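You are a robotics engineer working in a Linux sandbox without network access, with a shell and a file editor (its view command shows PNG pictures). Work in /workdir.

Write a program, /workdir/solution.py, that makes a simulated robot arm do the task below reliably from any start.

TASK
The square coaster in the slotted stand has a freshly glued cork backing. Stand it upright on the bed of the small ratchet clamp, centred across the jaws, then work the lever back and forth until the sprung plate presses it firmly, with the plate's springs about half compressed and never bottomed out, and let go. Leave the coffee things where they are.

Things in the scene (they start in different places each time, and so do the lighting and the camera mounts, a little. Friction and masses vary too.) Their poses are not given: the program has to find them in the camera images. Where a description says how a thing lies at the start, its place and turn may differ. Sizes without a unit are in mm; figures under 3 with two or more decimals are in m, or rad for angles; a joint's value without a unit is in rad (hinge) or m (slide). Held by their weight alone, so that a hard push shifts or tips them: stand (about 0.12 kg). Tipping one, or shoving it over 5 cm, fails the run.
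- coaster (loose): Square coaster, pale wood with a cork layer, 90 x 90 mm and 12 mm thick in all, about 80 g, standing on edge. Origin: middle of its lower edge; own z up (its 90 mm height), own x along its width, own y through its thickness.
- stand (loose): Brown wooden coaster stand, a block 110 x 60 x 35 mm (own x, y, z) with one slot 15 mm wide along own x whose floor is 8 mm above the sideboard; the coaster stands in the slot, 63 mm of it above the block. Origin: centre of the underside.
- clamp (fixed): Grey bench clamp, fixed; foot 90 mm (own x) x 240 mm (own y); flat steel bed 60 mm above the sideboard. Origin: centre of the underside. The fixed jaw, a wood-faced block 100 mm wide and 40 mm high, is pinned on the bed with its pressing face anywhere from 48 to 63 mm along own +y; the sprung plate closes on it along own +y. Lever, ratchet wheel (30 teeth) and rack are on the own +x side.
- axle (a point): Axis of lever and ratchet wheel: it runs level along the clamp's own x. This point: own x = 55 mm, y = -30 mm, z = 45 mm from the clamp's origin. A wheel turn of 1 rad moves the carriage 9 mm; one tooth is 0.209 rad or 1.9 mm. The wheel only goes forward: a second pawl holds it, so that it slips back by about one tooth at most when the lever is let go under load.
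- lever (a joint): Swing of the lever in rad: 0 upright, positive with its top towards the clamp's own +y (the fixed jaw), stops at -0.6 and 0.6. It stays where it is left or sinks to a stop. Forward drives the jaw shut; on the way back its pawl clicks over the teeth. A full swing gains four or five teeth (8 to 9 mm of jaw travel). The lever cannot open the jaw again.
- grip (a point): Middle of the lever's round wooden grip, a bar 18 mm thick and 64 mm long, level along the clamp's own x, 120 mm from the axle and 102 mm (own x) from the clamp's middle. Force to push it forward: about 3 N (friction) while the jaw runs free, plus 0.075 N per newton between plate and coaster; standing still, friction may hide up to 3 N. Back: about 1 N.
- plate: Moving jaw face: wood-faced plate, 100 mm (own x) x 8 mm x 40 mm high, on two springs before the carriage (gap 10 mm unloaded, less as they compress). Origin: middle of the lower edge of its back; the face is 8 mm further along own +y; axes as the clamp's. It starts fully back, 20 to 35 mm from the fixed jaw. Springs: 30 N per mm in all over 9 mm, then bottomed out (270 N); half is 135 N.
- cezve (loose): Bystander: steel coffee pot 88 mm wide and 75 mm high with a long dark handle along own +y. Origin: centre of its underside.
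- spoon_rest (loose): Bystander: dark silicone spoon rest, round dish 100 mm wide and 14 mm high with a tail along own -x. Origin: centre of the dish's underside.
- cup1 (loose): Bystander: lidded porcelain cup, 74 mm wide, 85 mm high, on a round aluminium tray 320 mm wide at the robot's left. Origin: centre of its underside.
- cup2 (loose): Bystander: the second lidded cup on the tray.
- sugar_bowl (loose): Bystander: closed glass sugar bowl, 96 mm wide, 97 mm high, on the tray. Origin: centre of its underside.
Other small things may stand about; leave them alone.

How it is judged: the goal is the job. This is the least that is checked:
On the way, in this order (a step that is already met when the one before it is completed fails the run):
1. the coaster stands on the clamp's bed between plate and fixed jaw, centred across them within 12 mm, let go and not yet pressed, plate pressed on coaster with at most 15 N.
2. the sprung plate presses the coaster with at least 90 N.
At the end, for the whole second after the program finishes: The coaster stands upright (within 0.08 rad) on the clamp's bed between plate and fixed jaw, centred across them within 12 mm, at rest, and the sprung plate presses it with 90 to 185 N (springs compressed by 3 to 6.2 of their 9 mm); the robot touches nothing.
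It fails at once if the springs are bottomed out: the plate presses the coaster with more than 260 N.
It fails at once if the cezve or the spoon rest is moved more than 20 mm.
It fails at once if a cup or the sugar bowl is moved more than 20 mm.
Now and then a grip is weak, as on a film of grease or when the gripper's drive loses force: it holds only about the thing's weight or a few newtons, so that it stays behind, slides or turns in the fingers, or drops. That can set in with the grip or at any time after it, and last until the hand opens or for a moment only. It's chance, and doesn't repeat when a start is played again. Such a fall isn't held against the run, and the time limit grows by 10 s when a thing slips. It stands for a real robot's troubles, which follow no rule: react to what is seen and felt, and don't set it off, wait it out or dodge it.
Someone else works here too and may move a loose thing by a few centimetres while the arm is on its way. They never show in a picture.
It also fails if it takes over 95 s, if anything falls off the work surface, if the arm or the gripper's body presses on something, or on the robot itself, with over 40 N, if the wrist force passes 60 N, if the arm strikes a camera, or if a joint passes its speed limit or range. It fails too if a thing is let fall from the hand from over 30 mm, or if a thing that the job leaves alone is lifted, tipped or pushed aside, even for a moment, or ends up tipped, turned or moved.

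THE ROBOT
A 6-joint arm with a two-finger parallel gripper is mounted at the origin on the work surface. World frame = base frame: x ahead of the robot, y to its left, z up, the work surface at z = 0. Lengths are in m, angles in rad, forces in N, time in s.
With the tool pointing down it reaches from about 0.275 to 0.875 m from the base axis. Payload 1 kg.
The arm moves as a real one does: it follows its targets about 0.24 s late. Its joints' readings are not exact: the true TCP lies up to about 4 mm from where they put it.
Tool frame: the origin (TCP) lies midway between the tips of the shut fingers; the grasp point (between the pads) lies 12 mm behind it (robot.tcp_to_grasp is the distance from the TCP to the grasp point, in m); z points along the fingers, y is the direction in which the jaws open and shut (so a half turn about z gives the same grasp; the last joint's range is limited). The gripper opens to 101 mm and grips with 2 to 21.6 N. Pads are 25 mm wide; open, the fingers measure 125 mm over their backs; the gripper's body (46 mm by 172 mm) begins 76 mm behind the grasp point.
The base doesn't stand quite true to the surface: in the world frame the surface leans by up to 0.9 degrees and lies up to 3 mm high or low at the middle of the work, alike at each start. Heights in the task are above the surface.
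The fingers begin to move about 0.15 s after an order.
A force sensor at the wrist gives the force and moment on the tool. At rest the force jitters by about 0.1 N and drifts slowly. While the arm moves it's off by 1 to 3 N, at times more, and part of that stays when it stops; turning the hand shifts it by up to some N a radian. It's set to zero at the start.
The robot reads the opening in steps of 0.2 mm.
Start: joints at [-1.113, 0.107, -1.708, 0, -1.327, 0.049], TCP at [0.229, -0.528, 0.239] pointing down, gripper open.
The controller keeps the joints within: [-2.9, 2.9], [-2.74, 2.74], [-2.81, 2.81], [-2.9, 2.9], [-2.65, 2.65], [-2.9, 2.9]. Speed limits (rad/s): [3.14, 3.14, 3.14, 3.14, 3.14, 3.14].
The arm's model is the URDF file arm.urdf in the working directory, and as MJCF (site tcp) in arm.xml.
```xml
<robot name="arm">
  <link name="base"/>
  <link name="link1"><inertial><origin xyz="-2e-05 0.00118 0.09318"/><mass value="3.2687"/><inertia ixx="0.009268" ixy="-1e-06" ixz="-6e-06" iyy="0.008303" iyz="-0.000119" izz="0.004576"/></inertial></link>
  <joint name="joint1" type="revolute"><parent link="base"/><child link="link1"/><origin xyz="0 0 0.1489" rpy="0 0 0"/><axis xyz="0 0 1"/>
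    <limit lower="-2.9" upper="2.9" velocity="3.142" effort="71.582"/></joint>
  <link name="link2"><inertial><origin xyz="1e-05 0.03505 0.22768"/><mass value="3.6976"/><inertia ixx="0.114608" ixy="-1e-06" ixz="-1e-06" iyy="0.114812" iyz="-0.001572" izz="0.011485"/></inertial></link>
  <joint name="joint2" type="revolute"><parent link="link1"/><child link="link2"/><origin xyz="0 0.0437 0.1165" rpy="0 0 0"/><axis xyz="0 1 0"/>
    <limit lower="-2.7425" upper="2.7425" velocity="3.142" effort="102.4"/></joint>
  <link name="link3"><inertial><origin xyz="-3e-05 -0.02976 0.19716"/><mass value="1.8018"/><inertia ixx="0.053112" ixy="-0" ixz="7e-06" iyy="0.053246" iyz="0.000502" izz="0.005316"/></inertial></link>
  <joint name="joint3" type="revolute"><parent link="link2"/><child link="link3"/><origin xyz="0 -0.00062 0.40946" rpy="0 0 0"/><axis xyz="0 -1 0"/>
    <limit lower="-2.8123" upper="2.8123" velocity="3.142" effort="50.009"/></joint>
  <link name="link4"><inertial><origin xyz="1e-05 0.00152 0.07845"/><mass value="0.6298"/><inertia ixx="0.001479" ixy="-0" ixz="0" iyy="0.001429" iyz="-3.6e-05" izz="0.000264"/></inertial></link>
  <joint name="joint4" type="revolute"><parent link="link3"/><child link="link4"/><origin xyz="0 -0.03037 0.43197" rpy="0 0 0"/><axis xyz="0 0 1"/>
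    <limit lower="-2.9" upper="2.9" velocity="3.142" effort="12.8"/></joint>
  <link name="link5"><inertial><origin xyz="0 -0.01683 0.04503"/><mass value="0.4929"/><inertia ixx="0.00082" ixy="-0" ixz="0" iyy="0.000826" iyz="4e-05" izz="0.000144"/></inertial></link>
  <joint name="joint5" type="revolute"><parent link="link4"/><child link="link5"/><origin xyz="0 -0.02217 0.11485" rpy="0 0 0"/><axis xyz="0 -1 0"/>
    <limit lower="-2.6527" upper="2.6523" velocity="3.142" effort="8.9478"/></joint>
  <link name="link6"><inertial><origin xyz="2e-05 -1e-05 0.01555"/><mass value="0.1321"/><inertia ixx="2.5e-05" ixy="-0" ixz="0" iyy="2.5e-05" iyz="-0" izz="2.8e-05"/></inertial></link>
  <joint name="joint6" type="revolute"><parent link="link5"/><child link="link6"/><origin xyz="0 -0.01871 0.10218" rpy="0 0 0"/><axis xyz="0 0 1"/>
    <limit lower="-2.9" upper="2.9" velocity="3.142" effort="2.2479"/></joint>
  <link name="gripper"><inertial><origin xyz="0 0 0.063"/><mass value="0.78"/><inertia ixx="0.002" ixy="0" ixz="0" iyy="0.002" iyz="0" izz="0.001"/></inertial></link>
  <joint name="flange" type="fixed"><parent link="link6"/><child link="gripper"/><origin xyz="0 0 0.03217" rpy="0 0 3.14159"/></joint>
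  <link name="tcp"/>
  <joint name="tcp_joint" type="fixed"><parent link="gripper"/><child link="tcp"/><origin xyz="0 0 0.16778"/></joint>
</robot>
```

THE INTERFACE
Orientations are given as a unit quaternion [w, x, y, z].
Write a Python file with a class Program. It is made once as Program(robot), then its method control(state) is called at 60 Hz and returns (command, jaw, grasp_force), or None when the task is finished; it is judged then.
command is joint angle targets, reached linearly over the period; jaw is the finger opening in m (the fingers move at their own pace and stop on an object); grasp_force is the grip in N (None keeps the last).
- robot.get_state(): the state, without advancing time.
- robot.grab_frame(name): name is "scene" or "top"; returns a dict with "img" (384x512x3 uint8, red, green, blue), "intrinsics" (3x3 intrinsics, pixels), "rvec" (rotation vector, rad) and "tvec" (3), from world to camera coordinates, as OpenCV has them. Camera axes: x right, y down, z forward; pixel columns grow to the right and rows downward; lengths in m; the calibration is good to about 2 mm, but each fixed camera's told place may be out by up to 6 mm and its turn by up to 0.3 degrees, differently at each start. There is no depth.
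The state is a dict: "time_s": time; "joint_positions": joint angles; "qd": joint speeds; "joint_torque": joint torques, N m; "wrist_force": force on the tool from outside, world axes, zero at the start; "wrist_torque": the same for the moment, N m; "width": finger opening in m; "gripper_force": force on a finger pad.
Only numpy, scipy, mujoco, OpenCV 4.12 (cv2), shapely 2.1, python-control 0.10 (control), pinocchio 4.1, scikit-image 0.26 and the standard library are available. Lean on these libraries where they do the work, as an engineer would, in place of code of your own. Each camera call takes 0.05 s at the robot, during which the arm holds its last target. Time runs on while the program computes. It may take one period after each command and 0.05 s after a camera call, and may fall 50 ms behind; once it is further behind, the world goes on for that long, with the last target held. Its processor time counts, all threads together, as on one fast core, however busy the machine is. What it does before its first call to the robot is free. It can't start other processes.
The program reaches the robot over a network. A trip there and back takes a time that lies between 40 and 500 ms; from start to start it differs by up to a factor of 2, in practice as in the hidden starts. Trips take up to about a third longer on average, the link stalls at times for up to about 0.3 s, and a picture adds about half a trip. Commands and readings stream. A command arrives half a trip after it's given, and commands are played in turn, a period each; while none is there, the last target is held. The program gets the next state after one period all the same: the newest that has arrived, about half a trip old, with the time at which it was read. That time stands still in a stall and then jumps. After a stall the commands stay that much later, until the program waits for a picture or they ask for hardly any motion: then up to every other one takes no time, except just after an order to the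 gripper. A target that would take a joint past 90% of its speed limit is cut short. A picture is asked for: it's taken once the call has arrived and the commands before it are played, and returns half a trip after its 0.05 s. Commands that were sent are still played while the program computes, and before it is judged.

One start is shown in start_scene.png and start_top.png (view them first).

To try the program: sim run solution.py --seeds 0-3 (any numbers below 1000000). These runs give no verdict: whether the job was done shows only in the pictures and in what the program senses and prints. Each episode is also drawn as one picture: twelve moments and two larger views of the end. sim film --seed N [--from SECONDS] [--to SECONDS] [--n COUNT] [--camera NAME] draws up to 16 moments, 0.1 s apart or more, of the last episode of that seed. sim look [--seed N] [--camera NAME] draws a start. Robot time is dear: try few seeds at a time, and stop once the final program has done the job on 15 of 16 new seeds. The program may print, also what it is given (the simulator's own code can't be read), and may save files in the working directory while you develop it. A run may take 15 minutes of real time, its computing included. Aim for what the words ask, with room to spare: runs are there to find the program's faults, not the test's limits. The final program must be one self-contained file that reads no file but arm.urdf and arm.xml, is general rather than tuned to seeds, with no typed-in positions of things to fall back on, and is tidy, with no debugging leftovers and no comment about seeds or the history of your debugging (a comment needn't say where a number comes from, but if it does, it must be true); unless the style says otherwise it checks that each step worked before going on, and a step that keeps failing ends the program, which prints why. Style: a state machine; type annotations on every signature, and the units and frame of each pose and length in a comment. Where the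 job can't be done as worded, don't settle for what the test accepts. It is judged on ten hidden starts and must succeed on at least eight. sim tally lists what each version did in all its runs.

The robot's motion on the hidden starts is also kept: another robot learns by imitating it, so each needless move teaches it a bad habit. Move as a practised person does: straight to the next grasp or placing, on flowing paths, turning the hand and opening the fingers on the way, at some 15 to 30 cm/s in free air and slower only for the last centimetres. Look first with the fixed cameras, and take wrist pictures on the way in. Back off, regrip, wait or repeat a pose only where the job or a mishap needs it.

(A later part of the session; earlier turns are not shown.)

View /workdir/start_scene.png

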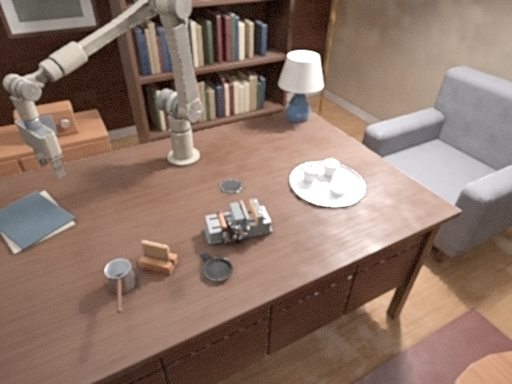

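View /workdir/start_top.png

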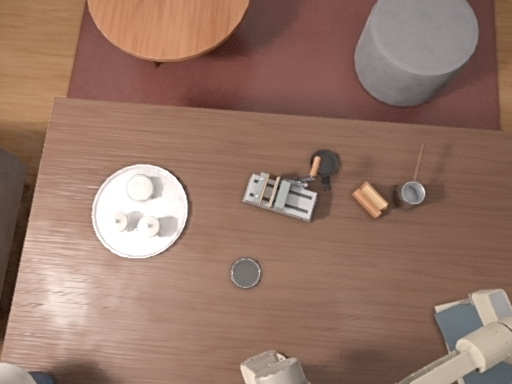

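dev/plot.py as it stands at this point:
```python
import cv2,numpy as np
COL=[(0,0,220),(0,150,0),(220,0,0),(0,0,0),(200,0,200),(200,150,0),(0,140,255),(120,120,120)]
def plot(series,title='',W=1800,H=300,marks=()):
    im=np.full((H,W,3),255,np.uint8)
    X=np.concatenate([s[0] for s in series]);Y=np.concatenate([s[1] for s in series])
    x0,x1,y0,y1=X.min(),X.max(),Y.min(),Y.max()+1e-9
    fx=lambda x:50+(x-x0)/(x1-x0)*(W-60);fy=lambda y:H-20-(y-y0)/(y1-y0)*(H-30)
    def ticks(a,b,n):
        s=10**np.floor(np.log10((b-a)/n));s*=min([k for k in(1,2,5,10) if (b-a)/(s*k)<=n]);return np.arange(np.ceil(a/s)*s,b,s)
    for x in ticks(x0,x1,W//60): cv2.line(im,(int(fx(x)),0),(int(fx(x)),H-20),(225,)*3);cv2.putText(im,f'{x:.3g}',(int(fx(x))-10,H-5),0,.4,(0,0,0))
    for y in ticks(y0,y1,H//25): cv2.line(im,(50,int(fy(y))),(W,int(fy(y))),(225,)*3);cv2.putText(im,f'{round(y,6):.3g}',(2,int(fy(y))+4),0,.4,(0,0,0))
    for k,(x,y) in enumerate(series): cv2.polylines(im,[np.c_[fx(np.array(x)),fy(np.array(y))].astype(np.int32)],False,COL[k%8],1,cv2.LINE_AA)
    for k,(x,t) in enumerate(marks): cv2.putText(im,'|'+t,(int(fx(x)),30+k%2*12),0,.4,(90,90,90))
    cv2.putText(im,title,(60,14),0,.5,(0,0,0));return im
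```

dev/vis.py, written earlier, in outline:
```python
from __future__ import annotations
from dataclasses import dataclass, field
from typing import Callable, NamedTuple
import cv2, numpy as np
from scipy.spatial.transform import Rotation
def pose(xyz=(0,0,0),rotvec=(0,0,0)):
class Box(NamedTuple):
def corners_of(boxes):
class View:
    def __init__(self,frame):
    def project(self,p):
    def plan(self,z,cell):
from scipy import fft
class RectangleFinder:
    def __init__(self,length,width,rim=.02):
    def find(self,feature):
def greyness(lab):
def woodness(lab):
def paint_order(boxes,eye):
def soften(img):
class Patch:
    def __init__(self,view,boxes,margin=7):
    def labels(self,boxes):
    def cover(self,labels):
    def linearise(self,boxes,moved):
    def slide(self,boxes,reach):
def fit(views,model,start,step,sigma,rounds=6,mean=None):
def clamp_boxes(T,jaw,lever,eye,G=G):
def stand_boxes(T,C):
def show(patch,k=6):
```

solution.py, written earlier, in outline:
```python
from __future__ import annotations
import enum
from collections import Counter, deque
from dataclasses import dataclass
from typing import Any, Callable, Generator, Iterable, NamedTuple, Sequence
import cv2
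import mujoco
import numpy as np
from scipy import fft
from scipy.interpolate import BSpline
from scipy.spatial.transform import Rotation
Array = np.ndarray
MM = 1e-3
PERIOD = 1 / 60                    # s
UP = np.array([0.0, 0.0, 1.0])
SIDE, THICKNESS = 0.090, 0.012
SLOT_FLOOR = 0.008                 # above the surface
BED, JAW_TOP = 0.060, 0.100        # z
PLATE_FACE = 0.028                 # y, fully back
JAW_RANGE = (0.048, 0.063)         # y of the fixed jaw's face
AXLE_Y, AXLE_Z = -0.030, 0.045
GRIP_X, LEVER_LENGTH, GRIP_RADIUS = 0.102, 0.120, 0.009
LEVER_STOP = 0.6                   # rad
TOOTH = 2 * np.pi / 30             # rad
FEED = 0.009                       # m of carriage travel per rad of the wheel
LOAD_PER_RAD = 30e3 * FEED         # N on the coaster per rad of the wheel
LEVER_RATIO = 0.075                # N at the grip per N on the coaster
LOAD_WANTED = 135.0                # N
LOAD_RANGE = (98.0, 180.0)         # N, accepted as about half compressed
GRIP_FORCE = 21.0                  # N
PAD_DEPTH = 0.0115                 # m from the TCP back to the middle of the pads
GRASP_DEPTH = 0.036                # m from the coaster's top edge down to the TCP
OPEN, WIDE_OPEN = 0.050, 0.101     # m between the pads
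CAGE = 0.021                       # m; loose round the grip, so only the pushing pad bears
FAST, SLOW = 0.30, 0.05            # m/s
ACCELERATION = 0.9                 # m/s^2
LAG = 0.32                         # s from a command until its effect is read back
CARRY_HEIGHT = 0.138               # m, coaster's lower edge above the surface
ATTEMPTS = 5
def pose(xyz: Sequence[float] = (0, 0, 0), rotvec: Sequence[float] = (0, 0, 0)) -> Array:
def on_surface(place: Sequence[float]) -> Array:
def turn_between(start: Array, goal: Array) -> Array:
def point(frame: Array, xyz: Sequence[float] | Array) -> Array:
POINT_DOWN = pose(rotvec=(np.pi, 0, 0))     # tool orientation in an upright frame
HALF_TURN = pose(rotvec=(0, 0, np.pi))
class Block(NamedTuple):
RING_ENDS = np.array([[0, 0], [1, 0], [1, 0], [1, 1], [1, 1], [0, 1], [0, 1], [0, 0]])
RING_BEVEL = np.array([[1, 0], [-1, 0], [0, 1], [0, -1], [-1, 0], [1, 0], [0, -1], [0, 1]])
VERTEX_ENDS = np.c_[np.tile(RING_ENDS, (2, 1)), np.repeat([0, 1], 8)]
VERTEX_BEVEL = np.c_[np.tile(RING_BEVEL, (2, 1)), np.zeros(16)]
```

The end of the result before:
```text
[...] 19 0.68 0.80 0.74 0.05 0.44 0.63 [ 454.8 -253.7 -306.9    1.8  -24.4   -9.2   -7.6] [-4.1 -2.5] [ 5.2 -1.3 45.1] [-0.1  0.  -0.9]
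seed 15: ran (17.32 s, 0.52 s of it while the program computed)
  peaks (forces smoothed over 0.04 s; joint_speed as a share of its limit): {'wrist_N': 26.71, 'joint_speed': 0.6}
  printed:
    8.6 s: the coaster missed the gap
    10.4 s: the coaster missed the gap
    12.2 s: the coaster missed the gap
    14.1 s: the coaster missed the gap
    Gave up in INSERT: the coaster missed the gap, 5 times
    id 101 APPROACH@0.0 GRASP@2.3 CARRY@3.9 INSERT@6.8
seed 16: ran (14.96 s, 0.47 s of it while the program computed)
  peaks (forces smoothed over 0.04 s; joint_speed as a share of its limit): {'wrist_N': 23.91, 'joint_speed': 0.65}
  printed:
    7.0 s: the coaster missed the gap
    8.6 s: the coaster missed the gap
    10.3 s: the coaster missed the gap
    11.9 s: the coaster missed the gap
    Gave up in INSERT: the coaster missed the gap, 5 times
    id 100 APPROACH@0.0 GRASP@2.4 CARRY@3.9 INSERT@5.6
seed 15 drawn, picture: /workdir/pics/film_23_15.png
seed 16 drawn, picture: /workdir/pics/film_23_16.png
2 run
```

```bash
cd /workdir; cat > dev/ana.py <<'E'
import os,sys;os.environ['OPENBLAS_NUM_THREADS']='1';sys.path.insert(0,'/workdir');sys.dont_write_bytecode=True
import pickle
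from solution import *
from plot import plot
from vis import tile
np.set_printoptions(precision=1,suppress=True,linewidth=220)
os.chdir('/workdir');ARM=Arm()
class Run:
    def __init__(s,i):
        d=pickle.load(open(f'/workdir/dev/data/r{i}.pkl','rb'));s.log=L=d['log'];s.pics=d['pics'];s.clamp=Clamp(**d['clamp']);s.stand=Stand(**d['stand'])
        s.t=np.array([l['st']['time_s'] for l in L]);s.tag=np.array([l['tag'] for l in L]);C=s.clamp.frame;Ci=np.linalg.inv(C)
        s.F=np.array([l['st']['wrist_force'] for l in L])@C[:3,:3];s.off=np.array([l['off'] for l in L])
        s.c=point(Ci,np.array([l['T'][:3,3] for l in L])+s.off[-1]);s.m=point(Ci,np.array([l['M'][:3,3] for l in L])+s.off[-1])
        s.w=np.array([l['st']['width'] for l in L]);s.gf=np.array([l['st']['gripper_force'] for l in L])
        s.mk=[(s.t[i],s.tag[i]) for i in range(len(L)) if s.tag[i]!=s.tag[i-1]]
        s.looks=[];first={}
        for k in range(0,len(s.pics)-1,2):
            vs=[]
            for tag,n,f,st in s.pics[k:k+2]:
                v=View(f,first.get(n));first.setdefault(n,v);v.links=ARM.links(st['joint_positions']-.05*st['qd']);v.st=st;vs.append(v)
            if k: vs[1].skew=s.stand.skew if tag=='APPROACH' else s.clamp.skew
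            l=L[min(np.searchsorted(s.t,st['time_s']+.001),len(L)-1)]
            s.looks.append((tag,vs,l))
    def plots(s):
        t=s.t;sp=np.linalg.norm(np.diff(s.m,axis=0),axis=1)/np.maximum(np.diff(t),.016)
        return np.vstack([plot([(t,s.F[:,k]) for k in range(3)]+[(t,s.gf)],'F gf',marks=s.mk,H=250),plot([(t,s.m[:,2]*1e3),(t,s.c[:,2]*1e3),(t,s.w*1e3),(t[1:],np.convolve(sp,np.ones(4)/4,'same')*1e3)],'z meas, cmd, width, speed',H=280)])
def overlay(v,blocks,k=6,extra=()):
    p=Patch(v,blocks);im=cv2.resize(v.rgb[p.corner[1]:p.corner[1]+p.height,p.corner[0]:p.corner[0]+p.width,::-1],None,fx=k,fy=k,interpolation=cv2.INTER_CUBIC)
    lab=cv2.resize(p.draw(blocks).reshape(p.height*4,-1),im.shape[1::-1],interpolation=cv2.INTER_NEAREST)
    e=np.zeros(lab.shape,bool);e[1:]|=lab[1:]!=lab[:-1];e[:,1:]|=lab[:,1:]!=lab[:,:-1];im[e]=(im[e]*.4+np.array([255,60,0])*.6).astype(np.uint8);return im
if __name__=='__main__':
    ims=[];ov=[]
    for i in sys.argv[1:]:
        r=Run(int(i));ims.append(r.plots());print(i,'jaw',r.clamp.jaw*1e3,'skew',r.clamp.skew*1e3,r.stand.skew*1e3)
        for tag,vs,l in r.looks[1:4]:
            print('  ',tag,'off',l['off']*1e3,'held',l['held'][:3,3]*1e3,'z',vs[0].links[-1][2,3].round(4),vs[1].links[-1][2,3].round(4))
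            for v in vs:
                b=arm_blocks(v,l['off'],v.st['width'])
                b+=r.stand.blocks() if tag=='APPROACH' else [coaster_block(pose(l['off'])@v.links[-1]@l['held'])]+r.clamp.blocks(v)
                ov.append(overlay(v,b,4))
    cv2.imwrite('/tmp/a.png',np.vstack(ims));cv2.imwrite('/tmp/b.png',tile(ov,6))
E
python dev/ana.py 100 101
```

View /tmp/a.png

View /tmp/b.png

```text
100 jaw 48.0 skew [10.4  8.   0. ] [11.   7.9  0. ]
   APPROACH off [-4.2 -7.4  3. ] held [0. 0. 0.] z 0.1408 0.131
   INSERT off [-4.7 -8.7 -1. ] held [-0.8 -0.  48.8] z 0.1893 0.1892
   INSERT off [-4.6 -7.7 -1.1] held [-1.3 -0.  48.8] z 0.173 0.1737
101 jaw 48.0 skew [ 6.5 -2.9  0. ] [ 0.9 -3.5  0. ]
   APPROACH off [0.1 3.6 3.2] held [0. 0. 0.] z 0.1379 0.1284
   INSERT off [-1.9 -1.4  1.6] held [-1.   0.  48.3] z 0.1886 0.1888
   INSERT off [-1.7  0.3  3.2] held [ 1.5  0.  49.7] z 0.1709 0.1724
```

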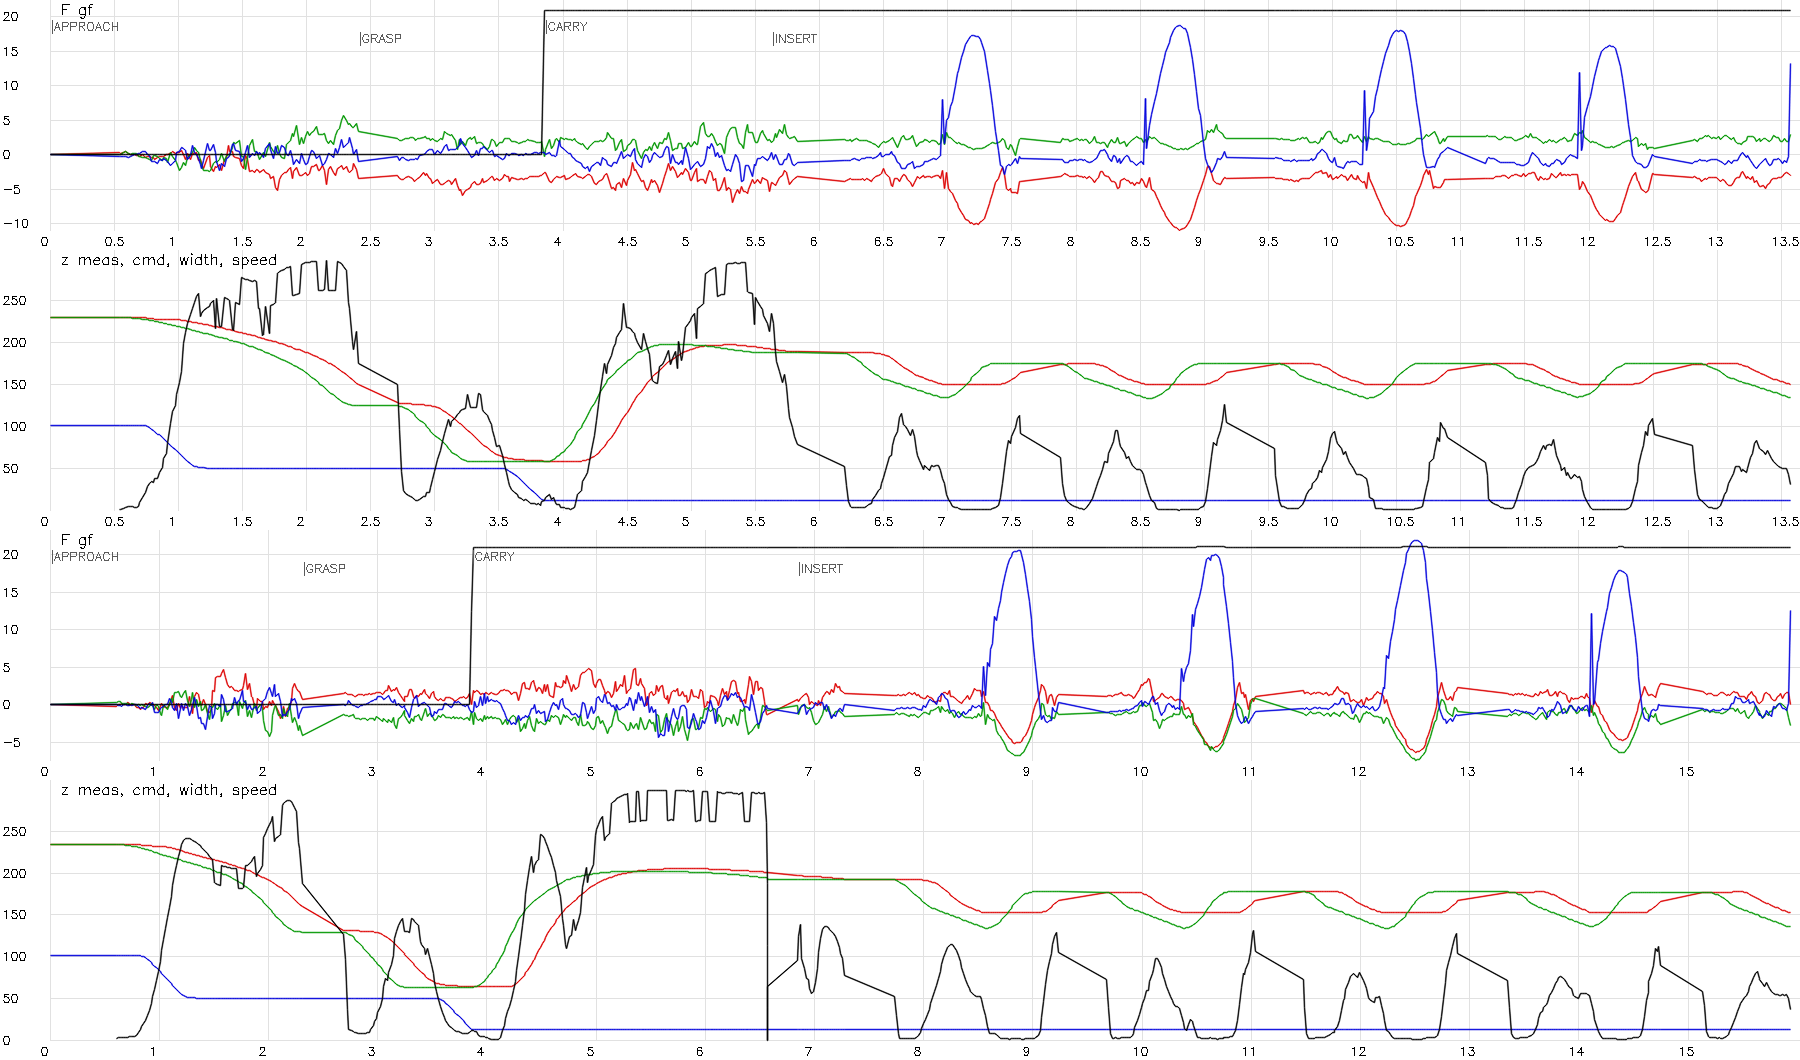

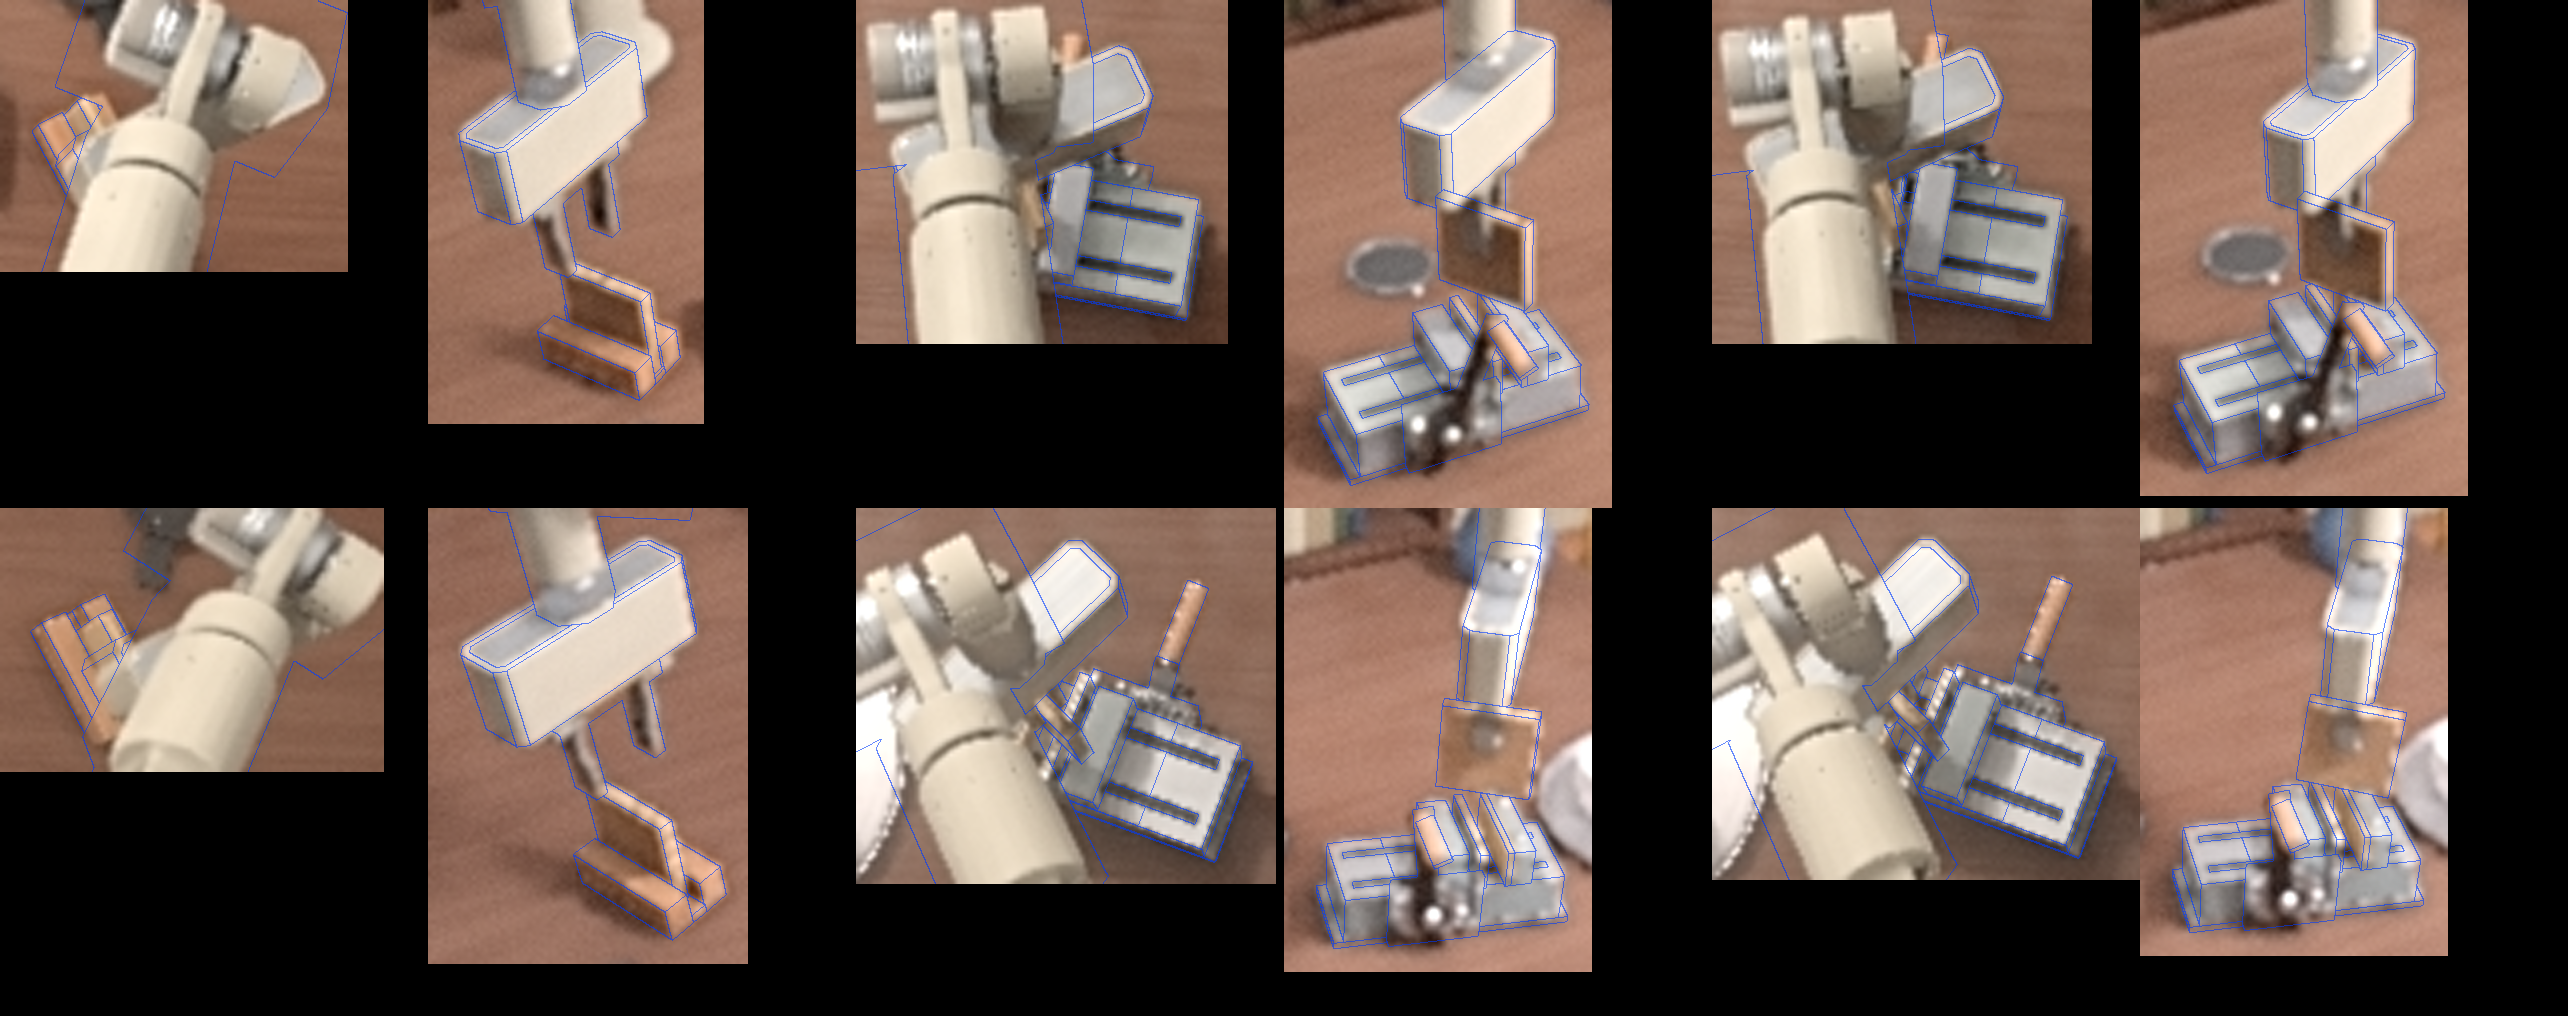

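```bash
cd /workdir; cat > /tmp/d.py <<'E'
import sys;sys.path.insert(0,'/workdir/dev')
from ana import *
np.set_printoptions(precision=3)
r=Run(101);yaw=lambda T:round(np.arctan2(T[1,0],T[0,0]),3)
print(yaw(r.clamp.frame),yaw(r.stand.frame))
for l in r.log[:500:25]: print(l['tag'],yaw(l['T']),yaw(l['M']),l['q'],l['held'][:3,:3].ravel())
E
python /tmp/d.py
```

```text
-0.316 0.465
APPROACH -1.163 -1.163 [-1.112  0.106 -1.722  0.003 -1.327  0.05 ] [1. 0. 0. 0. 1. 0. 0. 0. 1.]
APPROACH -1.418 -1.175 [-0.977  0.094 -1.757  0.005 -1.301  0.44 ] [1. 0. 0. 0. 1. 0. 0. 0. 1.]
APPROACH -2.043 -1.55 [-0.822  0.112 -1.769  0.005 -1.265  1.219] [1. 0. 0. 0. 1. 0. 0. 0. 1.]
APPROACH -2.633 -2.162 [-0.652  0.181 -1.746  0.    -1.215  1.981] [1. 0. 0. 0. 1. 0. 0. 0. 1.]
APPROACH -2.677 -2.624 [-0.555  0.277 -1.73  -0.    -1.135  2.122] [1. 0. 0. 0. 1. 0. 0. 0. 1.]
GRASP -2.677 -2.677 [-0.56   0.332 -1.753 -0.    -1.057  2.117] [1. 0. 0. 0. 1. 0. 0. 0. 1.]
GRASP -2.677 -2.677 [-0.56   0.36  -1.764 -0.    -1.017  2.117] [-1. -0.  0. -0.  1. -0.  0. -0. -1.]
CARRY -2.677 -2.677 [-0.56   0.36  -1.764 -0.    -1.018  2.117] [-1. -0.  0. -0.  1. -0.  0. -0. -1.]
CARRY -2.677 -2.677 [-0.56   0.267 -1.714 -0.    -1.161  2.117] [-1. -0.  0. -0.  1. -0.  0. -0. -1.]
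CARRY -2.678 -2.678 [-0.496  0.153 -1.756  0.    -1.233  2.183] [-1. -0.  0. -0.  1. -0.  0. -0. -1.]
CARRY -2.851 -2.705 [-0.298 -0.02  -1.917  0.    -1.245  2.553] [-1. -0.  0. -0.  1. -0.  0. -0. -1.]
CARRY 3.116 -2.912 [-0.052 -0.132 -2.02   0.    -1.254  2.85 ] [-1. -0.  0. -0.  1. -0.  0. -0. -1.]
CARRY 2.863 -2.841 [ 0.217 -0.134 -2.024  0.    -1.251  2.85 ] [-1. -0.  0. -0.  1. -0.  0. -0. -1.]
CARRY 2.825 -2.592 [ 0.443 -0.003 -1.908 -0.    -1.237  2.85 ] [-1. -0.  0. -0.  1. -0.  0. -0. -1.]
CARRY 2.825 -2.481 [ 0.538  0.144 -1.761  0.    -1.236  2.85 ] [-1. -0.  0. -0.  1. -0.  0. -0. -1.]
INSERT 2.825 -2.329 [ 0.54   0.147 -1.758  0.    -1.236  2.85 ] [-1. -0.  0. -0.  1. -0.  0. -0. -1.]
INSERT 2.825 -2.309 [ 0.546  0.185 -1.781  0.    -1.176  2.85 ] [-1. -0.  0. -0.  1. -0.  0. -0. -1.]
INSERT 2.825 -2.304 [ 0.546  0.206 -1.798  0.    -1.137  2.85 ] [-1. -0.  0. -0.  1. -0.  0. -0. -1.]
INSERT 2.825 -2.303 [ 0.546  0.172 -1.769  0.    -1.201  2.85 ] [-1. -0.  0. -0.  1. -0.  0. -0. -1.]
INSERT 2.825 -2.303 [ 0.55   0.17  -1.77  -0.005 -1.198  2.85 ] [-0.998 -0.    -0.065 -0.     1.    -0.     0.065 -0.    -0.998]
```

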